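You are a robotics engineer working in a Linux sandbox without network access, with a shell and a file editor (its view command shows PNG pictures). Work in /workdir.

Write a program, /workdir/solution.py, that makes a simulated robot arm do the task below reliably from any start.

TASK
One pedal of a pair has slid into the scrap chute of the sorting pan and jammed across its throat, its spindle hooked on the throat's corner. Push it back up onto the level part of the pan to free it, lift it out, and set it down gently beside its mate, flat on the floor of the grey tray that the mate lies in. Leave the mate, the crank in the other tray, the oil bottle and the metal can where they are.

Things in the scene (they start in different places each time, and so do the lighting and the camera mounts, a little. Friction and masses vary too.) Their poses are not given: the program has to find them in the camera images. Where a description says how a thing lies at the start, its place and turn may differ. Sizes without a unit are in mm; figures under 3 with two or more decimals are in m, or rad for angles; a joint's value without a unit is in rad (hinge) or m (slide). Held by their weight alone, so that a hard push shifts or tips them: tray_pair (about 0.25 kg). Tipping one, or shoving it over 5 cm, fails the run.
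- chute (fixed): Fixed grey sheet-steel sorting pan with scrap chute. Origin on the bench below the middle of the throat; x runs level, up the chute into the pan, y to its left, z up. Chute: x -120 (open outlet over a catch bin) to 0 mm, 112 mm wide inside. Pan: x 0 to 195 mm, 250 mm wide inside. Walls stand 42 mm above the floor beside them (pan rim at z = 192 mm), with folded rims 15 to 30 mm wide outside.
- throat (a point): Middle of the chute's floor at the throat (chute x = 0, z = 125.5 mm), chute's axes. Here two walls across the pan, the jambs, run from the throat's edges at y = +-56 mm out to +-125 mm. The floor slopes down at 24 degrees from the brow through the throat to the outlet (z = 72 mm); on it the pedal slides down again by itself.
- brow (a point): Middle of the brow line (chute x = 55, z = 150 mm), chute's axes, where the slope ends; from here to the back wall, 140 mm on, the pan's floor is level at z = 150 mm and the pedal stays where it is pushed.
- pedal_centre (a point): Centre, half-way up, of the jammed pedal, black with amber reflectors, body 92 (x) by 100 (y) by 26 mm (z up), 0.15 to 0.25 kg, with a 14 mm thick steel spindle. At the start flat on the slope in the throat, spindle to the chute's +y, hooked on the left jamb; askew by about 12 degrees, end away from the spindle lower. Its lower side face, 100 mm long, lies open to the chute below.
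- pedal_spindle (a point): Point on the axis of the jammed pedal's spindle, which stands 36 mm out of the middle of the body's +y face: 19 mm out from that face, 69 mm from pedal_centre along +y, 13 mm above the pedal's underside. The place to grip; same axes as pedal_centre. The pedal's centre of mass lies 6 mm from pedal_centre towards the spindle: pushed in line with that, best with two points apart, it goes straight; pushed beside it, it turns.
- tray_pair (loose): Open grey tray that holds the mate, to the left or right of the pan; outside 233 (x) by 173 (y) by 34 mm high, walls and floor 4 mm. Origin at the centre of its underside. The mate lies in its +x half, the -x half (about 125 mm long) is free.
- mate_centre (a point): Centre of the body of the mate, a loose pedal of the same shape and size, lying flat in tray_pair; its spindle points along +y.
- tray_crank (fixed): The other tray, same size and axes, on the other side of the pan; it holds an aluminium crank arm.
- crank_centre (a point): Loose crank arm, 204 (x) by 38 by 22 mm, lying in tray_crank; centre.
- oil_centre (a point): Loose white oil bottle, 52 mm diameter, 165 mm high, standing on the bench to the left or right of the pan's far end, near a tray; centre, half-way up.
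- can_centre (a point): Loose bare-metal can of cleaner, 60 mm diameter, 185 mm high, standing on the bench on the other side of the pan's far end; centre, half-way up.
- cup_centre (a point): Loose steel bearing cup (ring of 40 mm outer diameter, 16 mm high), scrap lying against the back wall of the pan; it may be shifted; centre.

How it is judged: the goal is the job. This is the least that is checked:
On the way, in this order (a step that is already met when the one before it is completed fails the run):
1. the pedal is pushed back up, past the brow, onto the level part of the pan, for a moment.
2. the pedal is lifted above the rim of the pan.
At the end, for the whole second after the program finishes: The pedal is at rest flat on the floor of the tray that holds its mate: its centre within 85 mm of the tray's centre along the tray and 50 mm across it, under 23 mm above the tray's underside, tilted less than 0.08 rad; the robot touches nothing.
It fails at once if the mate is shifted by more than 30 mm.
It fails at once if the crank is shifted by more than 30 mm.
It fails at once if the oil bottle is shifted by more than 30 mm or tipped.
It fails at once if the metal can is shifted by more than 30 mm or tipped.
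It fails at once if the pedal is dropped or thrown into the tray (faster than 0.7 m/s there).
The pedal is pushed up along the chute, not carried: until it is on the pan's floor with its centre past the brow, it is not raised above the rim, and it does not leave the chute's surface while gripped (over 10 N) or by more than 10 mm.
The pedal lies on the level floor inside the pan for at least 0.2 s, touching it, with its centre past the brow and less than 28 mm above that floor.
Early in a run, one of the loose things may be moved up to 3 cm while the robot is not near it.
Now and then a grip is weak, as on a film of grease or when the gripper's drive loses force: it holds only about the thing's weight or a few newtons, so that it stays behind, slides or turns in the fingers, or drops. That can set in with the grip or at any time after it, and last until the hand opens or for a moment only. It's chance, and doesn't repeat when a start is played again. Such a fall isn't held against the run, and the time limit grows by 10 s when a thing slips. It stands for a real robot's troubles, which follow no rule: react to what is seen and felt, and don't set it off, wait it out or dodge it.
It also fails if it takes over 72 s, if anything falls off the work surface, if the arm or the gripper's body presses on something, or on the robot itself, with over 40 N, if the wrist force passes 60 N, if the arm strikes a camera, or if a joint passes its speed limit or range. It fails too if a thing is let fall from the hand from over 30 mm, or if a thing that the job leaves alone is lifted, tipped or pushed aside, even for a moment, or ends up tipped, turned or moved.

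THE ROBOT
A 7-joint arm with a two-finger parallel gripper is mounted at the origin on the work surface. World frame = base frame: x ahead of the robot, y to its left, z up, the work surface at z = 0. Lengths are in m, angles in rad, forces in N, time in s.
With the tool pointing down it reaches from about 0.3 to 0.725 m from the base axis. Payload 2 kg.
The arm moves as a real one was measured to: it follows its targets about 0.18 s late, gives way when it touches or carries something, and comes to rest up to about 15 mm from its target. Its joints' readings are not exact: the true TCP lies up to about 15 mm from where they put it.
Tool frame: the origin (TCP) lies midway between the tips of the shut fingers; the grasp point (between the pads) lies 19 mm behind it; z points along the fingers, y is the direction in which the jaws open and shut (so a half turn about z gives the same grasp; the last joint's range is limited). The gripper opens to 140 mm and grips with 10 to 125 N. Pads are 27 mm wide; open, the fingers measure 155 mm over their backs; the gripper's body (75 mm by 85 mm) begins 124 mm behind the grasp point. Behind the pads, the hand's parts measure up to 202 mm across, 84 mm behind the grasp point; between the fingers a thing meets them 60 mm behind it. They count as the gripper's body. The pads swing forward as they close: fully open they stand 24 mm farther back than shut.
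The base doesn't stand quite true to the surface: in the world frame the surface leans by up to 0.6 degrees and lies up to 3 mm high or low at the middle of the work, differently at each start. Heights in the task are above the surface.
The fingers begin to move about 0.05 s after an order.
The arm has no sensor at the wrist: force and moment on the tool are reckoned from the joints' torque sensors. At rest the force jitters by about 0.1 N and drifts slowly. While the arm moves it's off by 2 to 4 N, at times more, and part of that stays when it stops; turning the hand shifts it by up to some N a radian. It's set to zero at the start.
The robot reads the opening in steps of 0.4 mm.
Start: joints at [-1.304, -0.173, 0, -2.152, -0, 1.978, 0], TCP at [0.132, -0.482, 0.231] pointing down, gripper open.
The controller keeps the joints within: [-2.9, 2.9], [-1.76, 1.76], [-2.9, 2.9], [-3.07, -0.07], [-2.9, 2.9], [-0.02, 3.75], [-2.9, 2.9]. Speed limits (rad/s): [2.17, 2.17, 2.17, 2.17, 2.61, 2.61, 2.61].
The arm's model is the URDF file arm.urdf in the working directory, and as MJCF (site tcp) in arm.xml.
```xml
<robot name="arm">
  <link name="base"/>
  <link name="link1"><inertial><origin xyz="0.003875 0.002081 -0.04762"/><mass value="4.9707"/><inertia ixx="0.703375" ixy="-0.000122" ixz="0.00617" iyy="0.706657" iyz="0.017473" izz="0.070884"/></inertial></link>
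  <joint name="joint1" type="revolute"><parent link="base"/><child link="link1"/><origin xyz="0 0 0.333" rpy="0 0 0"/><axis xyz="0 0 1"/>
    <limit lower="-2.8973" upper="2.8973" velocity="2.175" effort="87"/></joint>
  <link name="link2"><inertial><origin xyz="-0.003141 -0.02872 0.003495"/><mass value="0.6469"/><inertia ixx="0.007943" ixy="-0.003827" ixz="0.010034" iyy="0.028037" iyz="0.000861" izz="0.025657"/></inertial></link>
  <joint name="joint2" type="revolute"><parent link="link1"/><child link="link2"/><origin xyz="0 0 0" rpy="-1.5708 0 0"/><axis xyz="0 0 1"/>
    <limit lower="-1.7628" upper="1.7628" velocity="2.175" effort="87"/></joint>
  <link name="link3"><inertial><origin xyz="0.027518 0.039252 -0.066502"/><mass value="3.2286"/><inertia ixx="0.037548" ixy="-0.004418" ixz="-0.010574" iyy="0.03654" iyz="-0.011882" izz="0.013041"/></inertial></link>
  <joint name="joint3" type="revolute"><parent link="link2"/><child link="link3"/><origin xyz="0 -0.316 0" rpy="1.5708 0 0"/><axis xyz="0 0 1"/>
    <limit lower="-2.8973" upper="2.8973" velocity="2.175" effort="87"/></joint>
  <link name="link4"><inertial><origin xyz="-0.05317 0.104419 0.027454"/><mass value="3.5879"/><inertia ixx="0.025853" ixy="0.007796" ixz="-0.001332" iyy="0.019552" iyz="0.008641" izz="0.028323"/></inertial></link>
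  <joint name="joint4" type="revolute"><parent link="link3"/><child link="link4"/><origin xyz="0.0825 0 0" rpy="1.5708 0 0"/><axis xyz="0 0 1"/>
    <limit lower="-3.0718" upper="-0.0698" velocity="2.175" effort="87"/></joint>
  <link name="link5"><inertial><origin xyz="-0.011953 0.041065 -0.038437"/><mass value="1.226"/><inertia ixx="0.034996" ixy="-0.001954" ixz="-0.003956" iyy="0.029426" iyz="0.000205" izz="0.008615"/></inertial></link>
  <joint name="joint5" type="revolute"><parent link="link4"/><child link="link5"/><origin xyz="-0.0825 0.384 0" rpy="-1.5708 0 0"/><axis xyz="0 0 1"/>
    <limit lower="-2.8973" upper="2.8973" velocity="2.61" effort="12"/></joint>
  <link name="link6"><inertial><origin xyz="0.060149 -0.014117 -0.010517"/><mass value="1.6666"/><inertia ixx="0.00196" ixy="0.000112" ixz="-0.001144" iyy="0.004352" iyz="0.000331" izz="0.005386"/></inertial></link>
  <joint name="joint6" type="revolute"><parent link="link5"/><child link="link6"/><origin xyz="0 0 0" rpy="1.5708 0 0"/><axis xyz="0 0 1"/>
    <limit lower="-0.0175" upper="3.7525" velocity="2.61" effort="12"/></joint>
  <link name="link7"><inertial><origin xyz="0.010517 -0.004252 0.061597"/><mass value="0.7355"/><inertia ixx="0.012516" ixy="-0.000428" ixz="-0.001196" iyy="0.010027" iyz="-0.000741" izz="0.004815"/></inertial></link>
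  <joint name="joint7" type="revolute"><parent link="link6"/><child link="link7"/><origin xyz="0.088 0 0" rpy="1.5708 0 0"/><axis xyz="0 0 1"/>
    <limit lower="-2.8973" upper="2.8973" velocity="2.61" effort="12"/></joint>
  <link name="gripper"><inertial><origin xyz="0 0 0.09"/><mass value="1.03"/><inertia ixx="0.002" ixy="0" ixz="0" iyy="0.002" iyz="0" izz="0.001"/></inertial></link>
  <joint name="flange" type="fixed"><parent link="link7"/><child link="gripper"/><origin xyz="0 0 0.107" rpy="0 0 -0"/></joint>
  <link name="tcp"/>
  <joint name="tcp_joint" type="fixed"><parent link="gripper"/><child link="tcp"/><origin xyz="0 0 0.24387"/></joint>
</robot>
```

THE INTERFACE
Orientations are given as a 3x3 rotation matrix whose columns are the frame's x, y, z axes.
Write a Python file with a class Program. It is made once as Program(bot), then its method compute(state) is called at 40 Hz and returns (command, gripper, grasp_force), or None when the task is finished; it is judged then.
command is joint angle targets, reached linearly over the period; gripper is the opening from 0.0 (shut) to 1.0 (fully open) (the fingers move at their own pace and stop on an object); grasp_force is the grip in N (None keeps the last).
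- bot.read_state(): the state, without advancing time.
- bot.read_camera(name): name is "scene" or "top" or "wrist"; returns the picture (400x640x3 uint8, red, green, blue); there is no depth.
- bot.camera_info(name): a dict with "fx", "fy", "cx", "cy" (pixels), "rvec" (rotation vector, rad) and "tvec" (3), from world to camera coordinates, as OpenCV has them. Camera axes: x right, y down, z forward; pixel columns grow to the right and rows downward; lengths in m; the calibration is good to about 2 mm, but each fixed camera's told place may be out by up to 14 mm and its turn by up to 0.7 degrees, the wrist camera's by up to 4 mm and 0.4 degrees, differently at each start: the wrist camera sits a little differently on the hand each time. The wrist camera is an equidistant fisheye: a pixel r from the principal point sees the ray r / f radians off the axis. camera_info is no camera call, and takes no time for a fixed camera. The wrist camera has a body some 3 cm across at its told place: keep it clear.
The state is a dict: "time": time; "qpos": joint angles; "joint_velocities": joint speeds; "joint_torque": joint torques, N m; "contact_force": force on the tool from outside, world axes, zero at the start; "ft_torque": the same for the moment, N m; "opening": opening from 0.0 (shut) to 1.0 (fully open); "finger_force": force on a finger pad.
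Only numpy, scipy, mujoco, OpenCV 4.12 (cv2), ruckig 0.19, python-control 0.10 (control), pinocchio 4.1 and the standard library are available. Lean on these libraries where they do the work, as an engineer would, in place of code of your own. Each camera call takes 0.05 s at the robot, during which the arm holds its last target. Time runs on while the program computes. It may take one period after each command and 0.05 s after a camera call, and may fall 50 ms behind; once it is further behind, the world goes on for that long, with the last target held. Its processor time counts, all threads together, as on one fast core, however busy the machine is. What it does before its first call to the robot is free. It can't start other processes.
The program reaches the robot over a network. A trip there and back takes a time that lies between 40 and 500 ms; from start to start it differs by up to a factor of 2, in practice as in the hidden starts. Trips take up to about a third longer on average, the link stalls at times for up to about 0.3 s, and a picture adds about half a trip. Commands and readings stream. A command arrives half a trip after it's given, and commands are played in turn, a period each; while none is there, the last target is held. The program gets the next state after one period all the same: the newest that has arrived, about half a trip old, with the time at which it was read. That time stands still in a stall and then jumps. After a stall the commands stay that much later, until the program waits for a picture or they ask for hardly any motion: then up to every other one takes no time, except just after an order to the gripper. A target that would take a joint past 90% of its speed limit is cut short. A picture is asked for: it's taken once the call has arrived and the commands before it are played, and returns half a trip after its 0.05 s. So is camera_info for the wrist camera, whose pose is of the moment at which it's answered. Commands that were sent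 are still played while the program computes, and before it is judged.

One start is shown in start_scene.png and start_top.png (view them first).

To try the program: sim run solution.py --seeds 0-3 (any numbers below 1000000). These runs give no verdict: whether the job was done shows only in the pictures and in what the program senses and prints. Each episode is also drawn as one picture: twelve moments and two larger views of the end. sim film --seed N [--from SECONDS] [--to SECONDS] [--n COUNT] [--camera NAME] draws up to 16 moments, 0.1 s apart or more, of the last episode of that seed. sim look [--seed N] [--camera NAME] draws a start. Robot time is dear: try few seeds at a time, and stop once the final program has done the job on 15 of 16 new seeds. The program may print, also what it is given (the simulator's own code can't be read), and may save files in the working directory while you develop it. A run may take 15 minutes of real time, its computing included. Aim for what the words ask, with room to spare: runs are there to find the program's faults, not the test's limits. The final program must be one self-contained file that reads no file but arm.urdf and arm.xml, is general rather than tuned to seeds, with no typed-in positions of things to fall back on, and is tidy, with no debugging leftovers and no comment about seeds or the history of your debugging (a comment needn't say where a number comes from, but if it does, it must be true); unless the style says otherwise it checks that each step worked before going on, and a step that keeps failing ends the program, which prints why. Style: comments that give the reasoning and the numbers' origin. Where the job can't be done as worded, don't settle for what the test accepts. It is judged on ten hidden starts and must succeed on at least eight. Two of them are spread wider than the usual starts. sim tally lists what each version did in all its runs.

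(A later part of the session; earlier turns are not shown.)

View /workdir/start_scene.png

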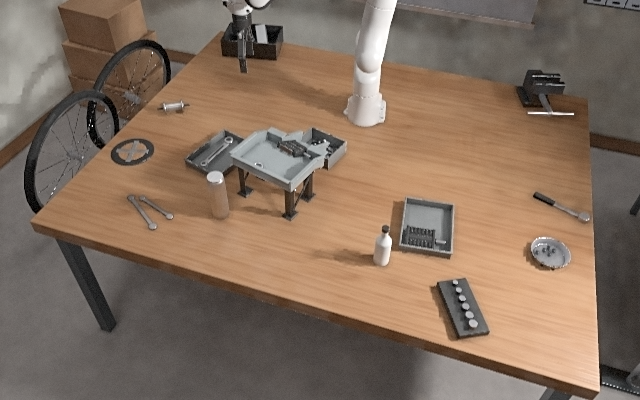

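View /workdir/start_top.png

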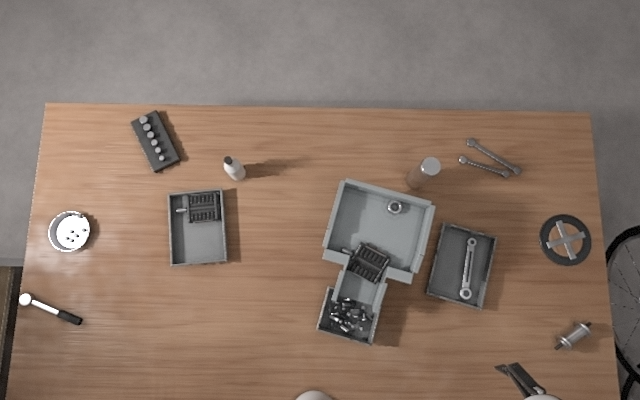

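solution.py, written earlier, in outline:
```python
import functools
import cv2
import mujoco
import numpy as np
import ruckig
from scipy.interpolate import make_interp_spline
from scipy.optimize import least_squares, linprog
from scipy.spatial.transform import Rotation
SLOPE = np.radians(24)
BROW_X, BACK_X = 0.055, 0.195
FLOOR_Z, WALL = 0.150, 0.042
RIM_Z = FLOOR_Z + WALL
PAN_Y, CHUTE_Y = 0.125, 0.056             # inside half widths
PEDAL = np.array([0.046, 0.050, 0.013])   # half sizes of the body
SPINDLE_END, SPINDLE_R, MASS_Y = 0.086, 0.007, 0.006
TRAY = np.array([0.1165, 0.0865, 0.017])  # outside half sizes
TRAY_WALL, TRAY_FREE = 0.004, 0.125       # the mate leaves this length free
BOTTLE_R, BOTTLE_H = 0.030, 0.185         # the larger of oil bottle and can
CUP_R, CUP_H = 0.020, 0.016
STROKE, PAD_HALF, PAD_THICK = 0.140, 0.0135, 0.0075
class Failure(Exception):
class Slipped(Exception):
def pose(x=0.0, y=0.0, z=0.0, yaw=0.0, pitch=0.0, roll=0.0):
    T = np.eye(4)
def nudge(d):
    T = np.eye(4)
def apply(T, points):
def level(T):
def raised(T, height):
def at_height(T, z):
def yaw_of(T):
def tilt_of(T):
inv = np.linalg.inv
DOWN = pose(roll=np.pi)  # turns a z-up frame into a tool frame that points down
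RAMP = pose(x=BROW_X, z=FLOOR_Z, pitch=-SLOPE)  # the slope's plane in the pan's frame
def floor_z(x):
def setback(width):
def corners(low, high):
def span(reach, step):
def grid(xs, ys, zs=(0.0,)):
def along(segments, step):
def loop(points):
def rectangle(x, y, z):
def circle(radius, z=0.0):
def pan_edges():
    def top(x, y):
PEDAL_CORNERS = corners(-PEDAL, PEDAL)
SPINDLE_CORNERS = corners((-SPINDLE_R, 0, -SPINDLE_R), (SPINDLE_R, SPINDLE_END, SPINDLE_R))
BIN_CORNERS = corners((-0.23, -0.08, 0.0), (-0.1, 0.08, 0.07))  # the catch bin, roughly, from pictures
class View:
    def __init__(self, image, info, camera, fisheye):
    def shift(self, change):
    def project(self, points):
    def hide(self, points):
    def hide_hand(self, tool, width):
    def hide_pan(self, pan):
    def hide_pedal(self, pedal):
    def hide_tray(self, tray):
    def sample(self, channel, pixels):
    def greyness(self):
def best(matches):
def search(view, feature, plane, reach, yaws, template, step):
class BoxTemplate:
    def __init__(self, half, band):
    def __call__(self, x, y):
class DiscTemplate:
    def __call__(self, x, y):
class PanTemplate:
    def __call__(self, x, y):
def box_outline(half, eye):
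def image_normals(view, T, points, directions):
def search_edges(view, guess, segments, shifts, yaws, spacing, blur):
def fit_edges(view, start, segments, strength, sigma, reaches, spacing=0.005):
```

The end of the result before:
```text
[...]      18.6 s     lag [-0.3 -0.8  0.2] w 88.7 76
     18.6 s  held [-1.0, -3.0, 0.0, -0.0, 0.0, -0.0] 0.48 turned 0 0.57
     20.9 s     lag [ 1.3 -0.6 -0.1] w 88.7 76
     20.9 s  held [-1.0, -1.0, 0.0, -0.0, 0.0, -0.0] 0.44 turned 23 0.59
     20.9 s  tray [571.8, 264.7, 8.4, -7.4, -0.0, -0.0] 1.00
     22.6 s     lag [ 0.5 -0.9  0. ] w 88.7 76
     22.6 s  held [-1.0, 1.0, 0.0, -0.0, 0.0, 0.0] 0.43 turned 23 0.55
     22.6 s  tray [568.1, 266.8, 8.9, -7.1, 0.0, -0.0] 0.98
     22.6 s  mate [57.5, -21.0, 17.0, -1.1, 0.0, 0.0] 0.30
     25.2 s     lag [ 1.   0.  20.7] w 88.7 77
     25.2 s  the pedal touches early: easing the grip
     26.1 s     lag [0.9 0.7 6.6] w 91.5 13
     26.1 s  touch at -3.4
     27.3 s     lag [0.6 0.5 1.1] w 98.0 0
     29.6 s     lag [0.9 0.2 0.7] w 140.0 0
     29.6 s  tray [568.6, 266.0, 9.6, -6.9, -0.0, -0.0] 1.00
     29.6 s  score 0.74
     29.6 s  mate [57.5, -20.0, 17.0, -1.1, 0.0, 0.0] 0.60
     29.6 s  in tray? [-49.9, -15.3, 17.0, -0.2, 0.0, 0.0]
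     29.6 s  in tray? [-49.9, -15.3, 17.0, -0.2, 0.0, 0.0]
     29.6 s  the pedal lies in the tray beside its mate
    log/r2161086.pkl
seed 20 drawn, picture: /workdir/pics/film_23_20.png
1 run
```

```bash
cd /workdir; grep -n "DBG\|show(\|seed" solution.py; sim run solution.py --seeds 200-207 | grep -v "^$"
```

```text
seed 200: ran (29.11 s, 0.47 s of it while the program computed)
  peaks (forces smoothed over 0.04 s; joint_speed as a share of its limit): {'wrist_N': 7.09, 'joint_speed': 0.6}
  printed:
     12.8 s  the pedal is free and lies on the level floor
     27.8 s  the pedal lies in the tray beside its mate
seed 201: ran (29.38 s, 0.64 s of it while the program computed)
  peaks (forces smoothed over 0.04 s; joint_speed as a share of its limit): {'wrist_N': 7.2, 'joint_speed': 0.61}
  printed:
     13.6 s  the pedal is free and lies on the level floor
     28.0 s  the pedal lies in the tray beside its mate
seed 202: ran (28.77 s, 0.55 s of it while the program computed)
  peaks (forces smoothed over 0.04 s; joint_speed as a share of its limit): {'wrist_N': 7.82, 'joint_speed': 0.6}
  printed:
     13.5 s  the pedal is free and lies on the level floor
     27.4 s  the pedal lies in the tray beside its mate
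seed 203: ran (29.96 s, 0.55 s of it while the program computed)
  peaks (forces smoothed over 0.04 s; joint_speed as a share of its limit): {'wrist_N': 7.05, 'joint_speed': 0.59}
  printed:
     13.8 s  the pedal is free and lies on the level floor
     28.6 s  the pedal lies in the tray beside its mate
seed 204: ran (29.43 s, 0.56 s of it while the program computed)
  peaks (forces smoothed over 0.04 s; joint_speed as a share of its limit): {'wrist_N': 6.69, 'joint_speed': 0.61}
  printed:
     13.6 s  the pedal is free and lies on the level floor
     28.1 s  the pedal lies in the tray beside its mate
seed 205: ran (29.48 s, 0.48 s of it while the program computed)
  peaks (forces smoothed over 0.04 s; joint_speed as a share of its limit): {'wrist_N': 6.87, 'joint_speed': 0.59}
  printed:
     13.5 s  the pedal is free and lies on the level floor
     28.2 s  the pedal lies in the tray beside its mate
seed 206: ran (29.97 s, 0.6 s of it while the program computed)
  peaks (forces smoothed over 0.04 s; joint_speed as a share of its limit): {'wrist_N': 10.19, 'joint_speed': 0.55}
  printed:
     13.6 s  the pedal is free and lies on the level floor
     28.6 s  the pedal lies in the tray beside its mate
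seed 207: ran (28.94 s, 0.66 s of it while the program computed)
  peaks (forces smoothed over 0.04 s; joint_speed as a share of its limit): {'wrist_N': 7.52, 'joint_speed': 0.6}
  printed:
     13.3 s  the pedal is free and lies on the level floor
     27.6 s  the pedal lies in the tray beside its mate
seed 200 drawn, picture: /workdir/pics/film_31_200.png
seed 201 drawn, picture: /workdir/pics/film_31_201.png
seed 202 drawn, picture: /workdir/pics/film_31_202.png
seed 203 drawn, picture: /workdir/pics/film_31_203.png
seed 204 drawn, picture: /workdir/pics/film_31_204.png
seed 205 drawn, picture: /workdir/pics/film_31_205.png
seed 206 drawn, picture: /workdir/pics/film_31_206.png
seed 207 drawn, picture: /workdir/pics/film_31_207.png
8 run
```

```bash
cd /workdir; sim run solution.py --seeds 208-215 | grep -v "^$\|printed\|drawn"; python - <<'E'
import cv2,numpy as np,glob
O=[]
for s in range(200,216):
    im=cv2.imread(glob.glob(f'pics/film_*_{s}.png')[0]); a=im[675:]; 
    o=np.hstack([a[100:320,170:470],cv2.resize(a[90:400,700:1120],(298,220))]); cv2.putText(o,str(s),(3,15),0,.6,(0,255,255),2); O.append(o)
O+=[O[0]*0]*2
cv2.imwrite('m.png',np.vstack([np.hstack(O[i:i+3]) for i in range(0,18,3)]))
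E
sim film --seed 206 --from 6.5 --to 12 --n 12 --camera wrist
```

View /workdir/m.png

```text
seed 208: ran (29.47 s, 0.51 s of it while the program computed)
  peaks (forces smoothed over 0.04 s; joint_speed as a share of its limit): {'wrist_N': 9.06, 'joint_speed': 0.57}
     13.6 s  the pedal is free and lies on the level floor
     28.1 s  the pedal lies in the tray beside its mate
seed 209: ran (30.68 s, 0.4 s of it while the program computed)
  peaks (forces smoothed over 0.04 s; joint_speed as a share of its limit): {'wrist_N': 10.47, 'joint_speed': 0.6}
     13.4 s  the pedal is free and lies on the level floor
     16.1 s  the grip is weak: gripping again
     29.3 s  the pedal lies in the tray beside its mate
seed 210: ran (29.29 s, 0.52 s of it while the program computed)
  peaks (forces smoothed over 0.04 s; joint_speed as a share of its limit): {'wrist_N': 7.16, 'joint_speed': 0.58}
     13.8 s  the pedal is free and lies on the level floor
     27.9 s  the pedal lies in the tray beside its mate
seed 211: ran (29.12 s, 0.43 s of it while the program computed)
  peaks (forces smoothed over 0.04 s; joint_speed as a share of its limit): {'wrist_N': 9.94, 'joint_speed': 0.57}
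     13.3 s  the pedal is free and lies on the level floor
     27.8 s  the pedal lies in the tray beside its mate
seed 212: ran (28.97 s, 0.56 s of it while the program computed)
  peaks (forces smoothed over 0.04 s; joint_speed as a share of its limit): {'wrist_N': 7.43, 'joint_speed': 0.58}
     13.5 s  the pedal is free and lies on the level floor
     27.6 s  the pedal lies in the tray beside its mate
seed 213: ran (28.45 s, 0.45 s of it while the program computed)
  peaks (forces smoothed over 0.04 s; joint_speed as a share of its limit): {'wrist_N': 7.85, 'joint_speed': 0.57}
     13.5 s  the pedal is free and lies on the level floor
     27.1 s  the pedal lies in the tray beside its mate
seed 214: ran (29.33 s, 0.52 s of it while the program computed)
  peaks (forces smoothed over 0.04 s; joint_speed as a share of its limit): {'wrist_N': 7.79, 'joint_speed': 0.55}
     13.6 s  the pedal is free and lies on the level floor
     28.0 s  the pedal lies in the tray beside its mate
seed 215: ran (28.87 s, 0.46 s of it while the program computed)
  peaks (forces smoothed over 0.04 s; joint_speed as a share of its limit): {'wrist_N': 9.07, 'joint_speed': 0.56}
     13.2 s  the pedal is free and lies on the level floor
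     27.5 s  the pedal lies in the tray beside its mate
8 run
picture: /workdir/pics/part_0_206.png
```

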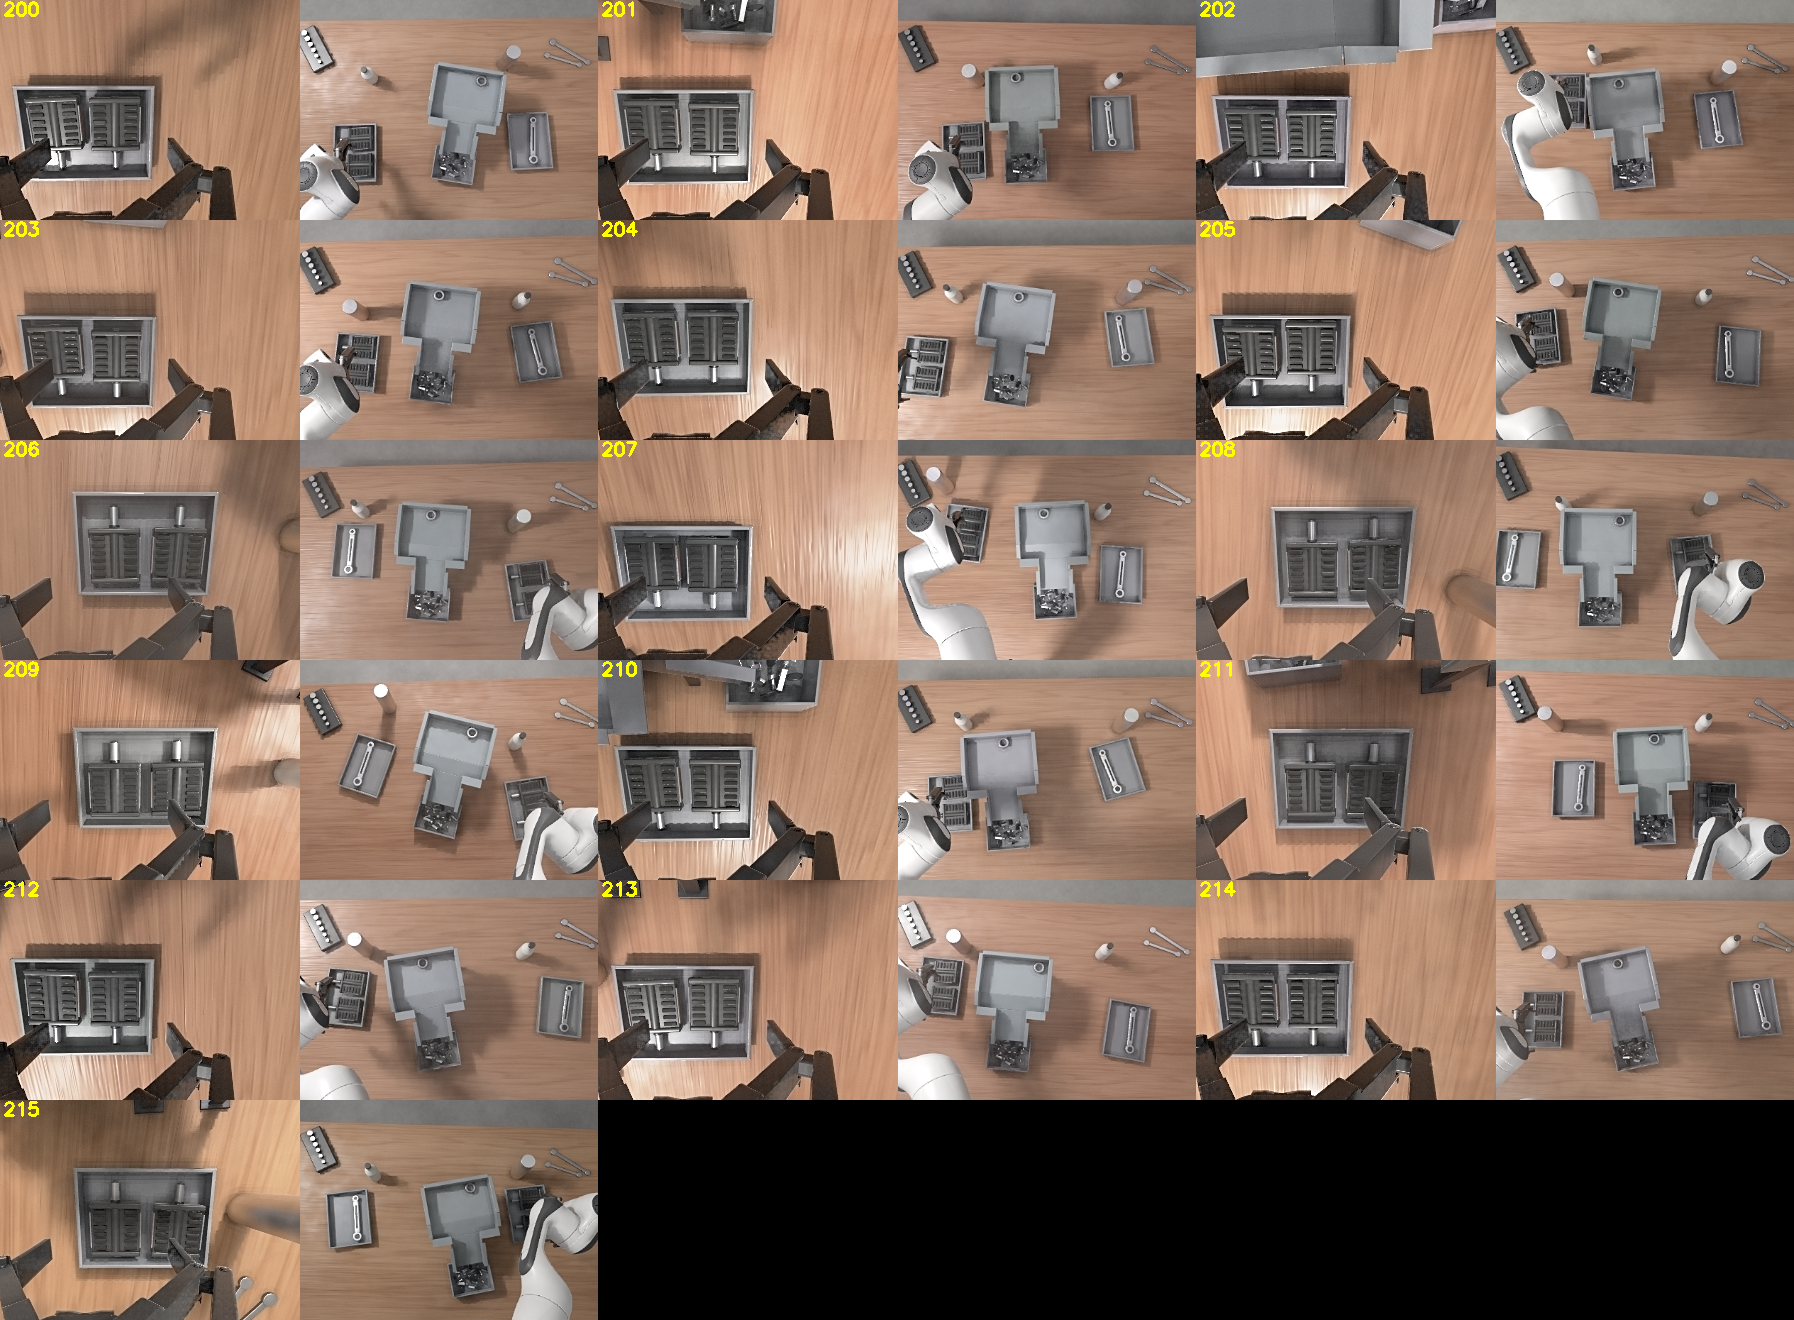

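```bash
cd /workdir; sim film --seed 202 --from 19.5 --to 26 --n 8 --camera scene; sim tally | tail -30; ls pics | grep part
```

View /workdir/pics/part_0_206.png

```text
picture: /workdir/pics/part_1_202.png
versions 1-6: 12 runs
version 7, dev/drop_14.py: 1 runs, on seeds 14; peak wrist force 7 N, highest fall 170 mm, largest shift of a thing to be left alone 1 mm
version 8, dev/drop_15.py: 1 runs, on seeds 15; peak wrist force 7 N, highest fall 80 mm, largest shift of a thing to be left alone 2 mm
version 9, dev/drop_16.py: 1 runs, on seeds 16; peak wrist force 7 N, highest fall 16 mm, largest shift of a thing to be left alone 0 mm
version 10, dev/miss_17.py: 1 runs, on seeds 17; peak wrist force 22 N, highest fall 3 mm, largest shift of a thing to be left alone 0 mm
version 11, dev/miss_18.py: 1 runs, on seeds 18; peak wrist force 18 N, highest fall 2 mm, largest shift of a thing to be left alone 0 mm
version 12, dev/drop_16.py: 1 runs, on seeds 16; peak wrist force 11 N, highest fall 7 mm, largest shift of a thing to be left alone 0 mm
version 13, dev/miss_19.py: 1 runs, on seeds 19; peak wrist force 0 N, highest fall 0 mm, largest shift of a thing to be left alone 0 mm
version 14, dev/tilt.py: 1 runs, on seeds 20; peak wrist force 0 N, highest fall 0 mm, largest shift of a thing to be left alone 0 mm
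version 15, dev/logged.py: 1 runs, on seeds 19; peak wrist force 0 N, highest fall 0 mm, largest shift of a thing to be left alone 0 mm
version 16, dev/miss_19.py: 1 runs, on seeds 19; peak wrist force 23 N, highest fall 3 mm, largest shift of a thing to be left alone 0 mm
version 17, dev/tilt.py: 1 runs, on seeds 20; peak wrist force 12 N, highest fall 0 mm, largest shift of a thing to be left alone 0 mm
version 18, solution.py as it stands: 16 runs, on seeds 200-215; peak wrist force 10 N, highest fall 1 mm, largest shift of a thing to be left alone 1 mm
part_0_206.png
part_1_202.png
```

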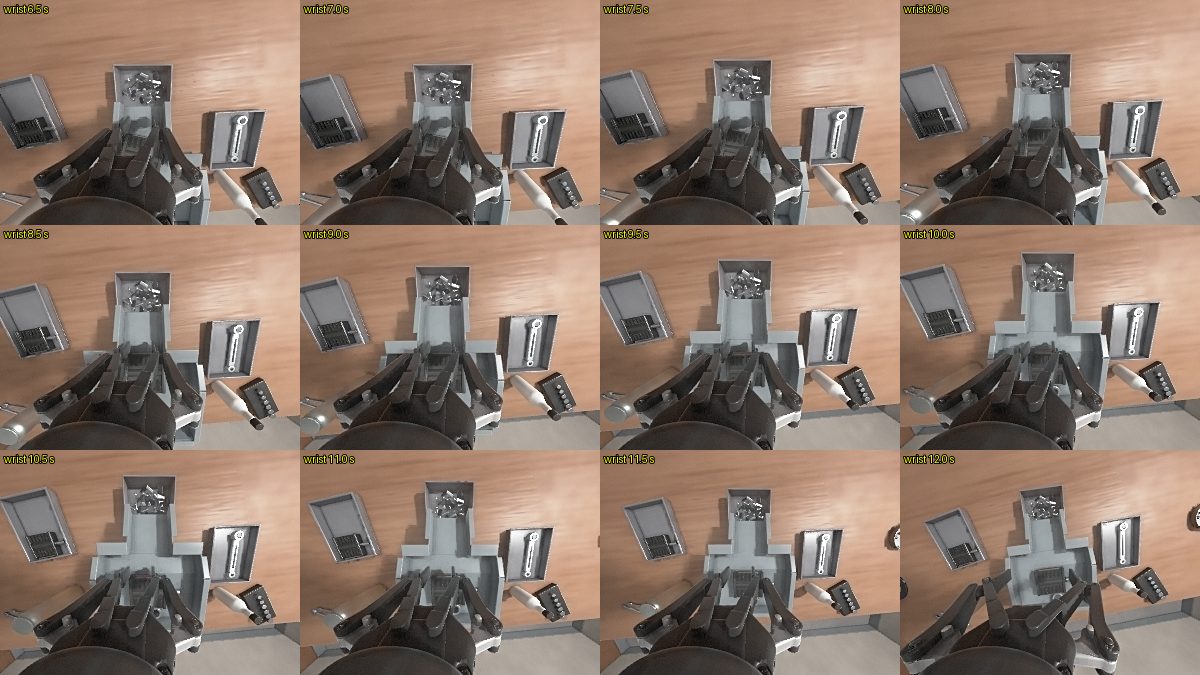

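View /workdir/pics/part_1_202.png

```bash
cd /workdir; rm -f m.png z.png z2.png s.png; grep -n "open(\|pickle\|print(" solution.py; sed -n '486,580p' solution.py
```

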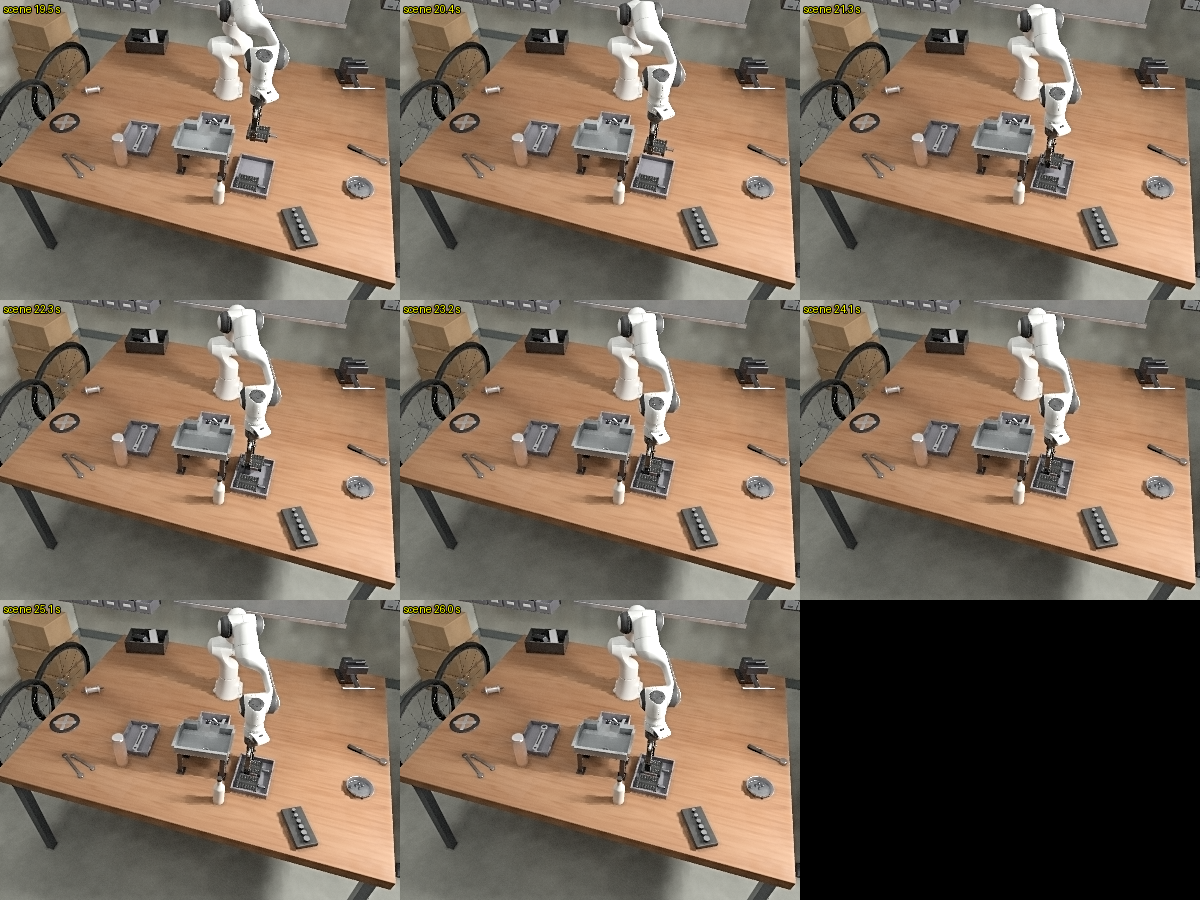

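```text
689:        print(f"{self.state['time']:5.1f} s  {text}")
    return pose(*shift) @ pedal, np.mean([score for _, score in matches])


def camera_pose(info):
    return inv(nudge(np.r_[np.ravel(info["tvec"]), np.ravel(info["rvec"])]))


# ---------------------------------------------------------------- the arm
PERIOD = 0.025


class Arm:
    """Kinematics, and the joint targets that make the soft arm follow a path.

    The arm behaves as springs and dampers, in its joints and at its flange, working against
    dry friction. Left alone, the friction stops it up to 15 mm short, more than the room in
    the tray. So each target is led by the deflection that supplies the torque needed. The
    gains are round values that fit recorded motions; the friction was read off the same records."""
    JOINT_K = np.diag([40.0, 30, 50, 25, 35, 25, 10])
    JOINT_D = np.diag([4.0, 6, 5, 5, 3, 2, 1])
    FLANGE_K = np.diag([400.0] * 3 + [15] * 3)
    FLANGE_D = np.diag([37.0] * 3 + [2] * 3)
    FRICTION_UP = np.array([0.58, 0.92, 0.35, 1.3, 0.7, 0.38, 0.39])
    FRICTION_DOWN = np.array([-0.92, -1.33, -0.92, -1.28, -0.7, -0.42, -0.67])
    FREE = [0, 1, 3, 4, 5, 6]  # joint 3 stays put, so that one pose has one posture

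    def __init__(self):
        self.model = mujoco.MjModel.from_xml_path("arm.xml")
        self.data = mujoco.MjData(self.model)
        self.low, self.high = self.model.jnt_range.T + [[0.06], [-0.06]]
        self.high[3] = -0.7  # near -0.47 the elbow is straight and the arm loses a freedom

    def tool(self, q):
        self.data.qpos[:] = q
        mujoco.mj_kinematics(self.model, self.data)
        mujoco.mj_comPos(self.model, self.data)
        T = np.eye(4)
        T[:3, :3], T[:3, 3] = self.data.site_xmat[0].reshape(3, 3), self.data.site_xpos[0]
        return T

    def jacobian(self, point):
        """Of a point on the hand, at the joint angles last given to tool()."""
        J = np.zeros((6, 7))
        mujoco.mj_jac(self.model, self.data, J[:3], J[3:], point, self.model.site_bodyid[0])
        return J

    def solve(self, tool, q):
        """Joint angles near q for a tool pose, or None if it is out of reach."""
        q = q.copy()
        for _ in range(40):
            now = self.tool(q)
            error = np.r_[tool[:3, 3] - now[:3, 3], cv2.Rodrigues(tool[:3, :3] @ now[:3, :3].T)[0].ravel()]
            if abs(error).max() < 2e-5:
                return q if np.all((q > self.low) & (q < self.high)) else None
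            J = self.jacobian(now[:3, 3].copy())[:, self.FREE]
            step = np.linalg.solve(J.T @ J + 1e-5 * np.eye(6), J.T @ error)
            q[self.FREE] += step / max(1.0, abs(step).max() / 0.4)
        return None

    def target(self, q, velocity, acceleration, sense, force):
        """The target for a point of a path. `sense`, from -1 to 1, is the way each joint is
        sliding; `force` is what the hand has to exert."""
        tcp = self.tool(q)[:3, 3]
        J = self.jacobian(self.data.xpos[self.model.site_bodyid[0]].copy())
        mujoco.mj_forward(self.model, self.data)
        torque = np.zeros(7)
        mujoco.mj_mulM(self.model, self.data, torque, acceleration)
        torque += (self.JOINT_D + J.T @ self.FLANGE_D @ J) @ velocity
        torque += (self.FRICTION_UP * (1 + sense) + self.FRICTION_DOWN * (1 - sense)) / 2
        torque += self.jacobian(tcp)[:3].T @ force
        return q + np.linalg.solve(self.JOINT_K + J.T @ self.FLANGE_K @ J, torque)


def coordinates(hand, near_yaw):
    """x, y, z, yaw, pitch, roll of a hand pose, with the yaw within half a turn of `near_yaw`."""
    yaw, pitch, roll = Rotation.from_matrix(hand[:3, :3]).as_euler("ZYX")
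    return np.r_[hand[:3, 3], near_yaw + (yaw - near_yaw + np.pi) % (2 * np.pi) - np.pi, pitch, roll]


def stroke(change, speed):
    """A straight, jerk-limited move by `change` (six coordinates), one row per period."""
    limit = np.array([speed] * 3 + [1.3, 0.6, 0.6])
    duration = max(np.linalg.norm(change[:3]) / speed, *(abs(change[3:]) / limit[3:]), 1e-3)
    plan, trajectory = ruckig.InputParameter(1), ruckig.Trajectory(1)
    plan.target_position = [duration]  # measured in seconds at full speed
    plan.max_velocity, plan.max_acceleration, plan.max_jerk = [1.0], [3.0], [18.0]
    ruckig.Ruckig(1).calculate(plan, trajectory)
    times = np.arange(PERIOD, trajectory.duration + PERIOD, PERIOD)
    return np.outer([trajectory.at_time(min(t, trajectory.duration))[0][0] / duration for t in times], change)


def blend(start, legs):
    """Joins (goal, speed) legs; each begins while the one before is still braking."""
    path = start[None]
    for n, (goal, speed) in enumerate(legs):
```

```bash
cd /workdir; cp solution.py dev/tested.py; python - <<'E'
import ast
a="the friction was read off the same records."
b="the friction was read off the same records,\n    except for joint 5, which did not move in them: its value is a guess between its neighbours'."
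for f in ('solution.py','dev/p3_arm.py'):
    s=open(f).read(); assert a in s; open(f,'w').write(s.replace(a,b))
def code(f):
    t=ast.parse(open(f).read())
    for n in ast.walk(t):
        if isinstance(n,ast.ClassDef) and n.name=='Arm': n.body=n.body[1:]
    return ast.dump(t)
print(code('solution.py')==code('dev/tested.py'))
E
python -c "import solution; solution.Program(None); print('loads')"; rm -rf __pycache__
```

```text
True
loads
```

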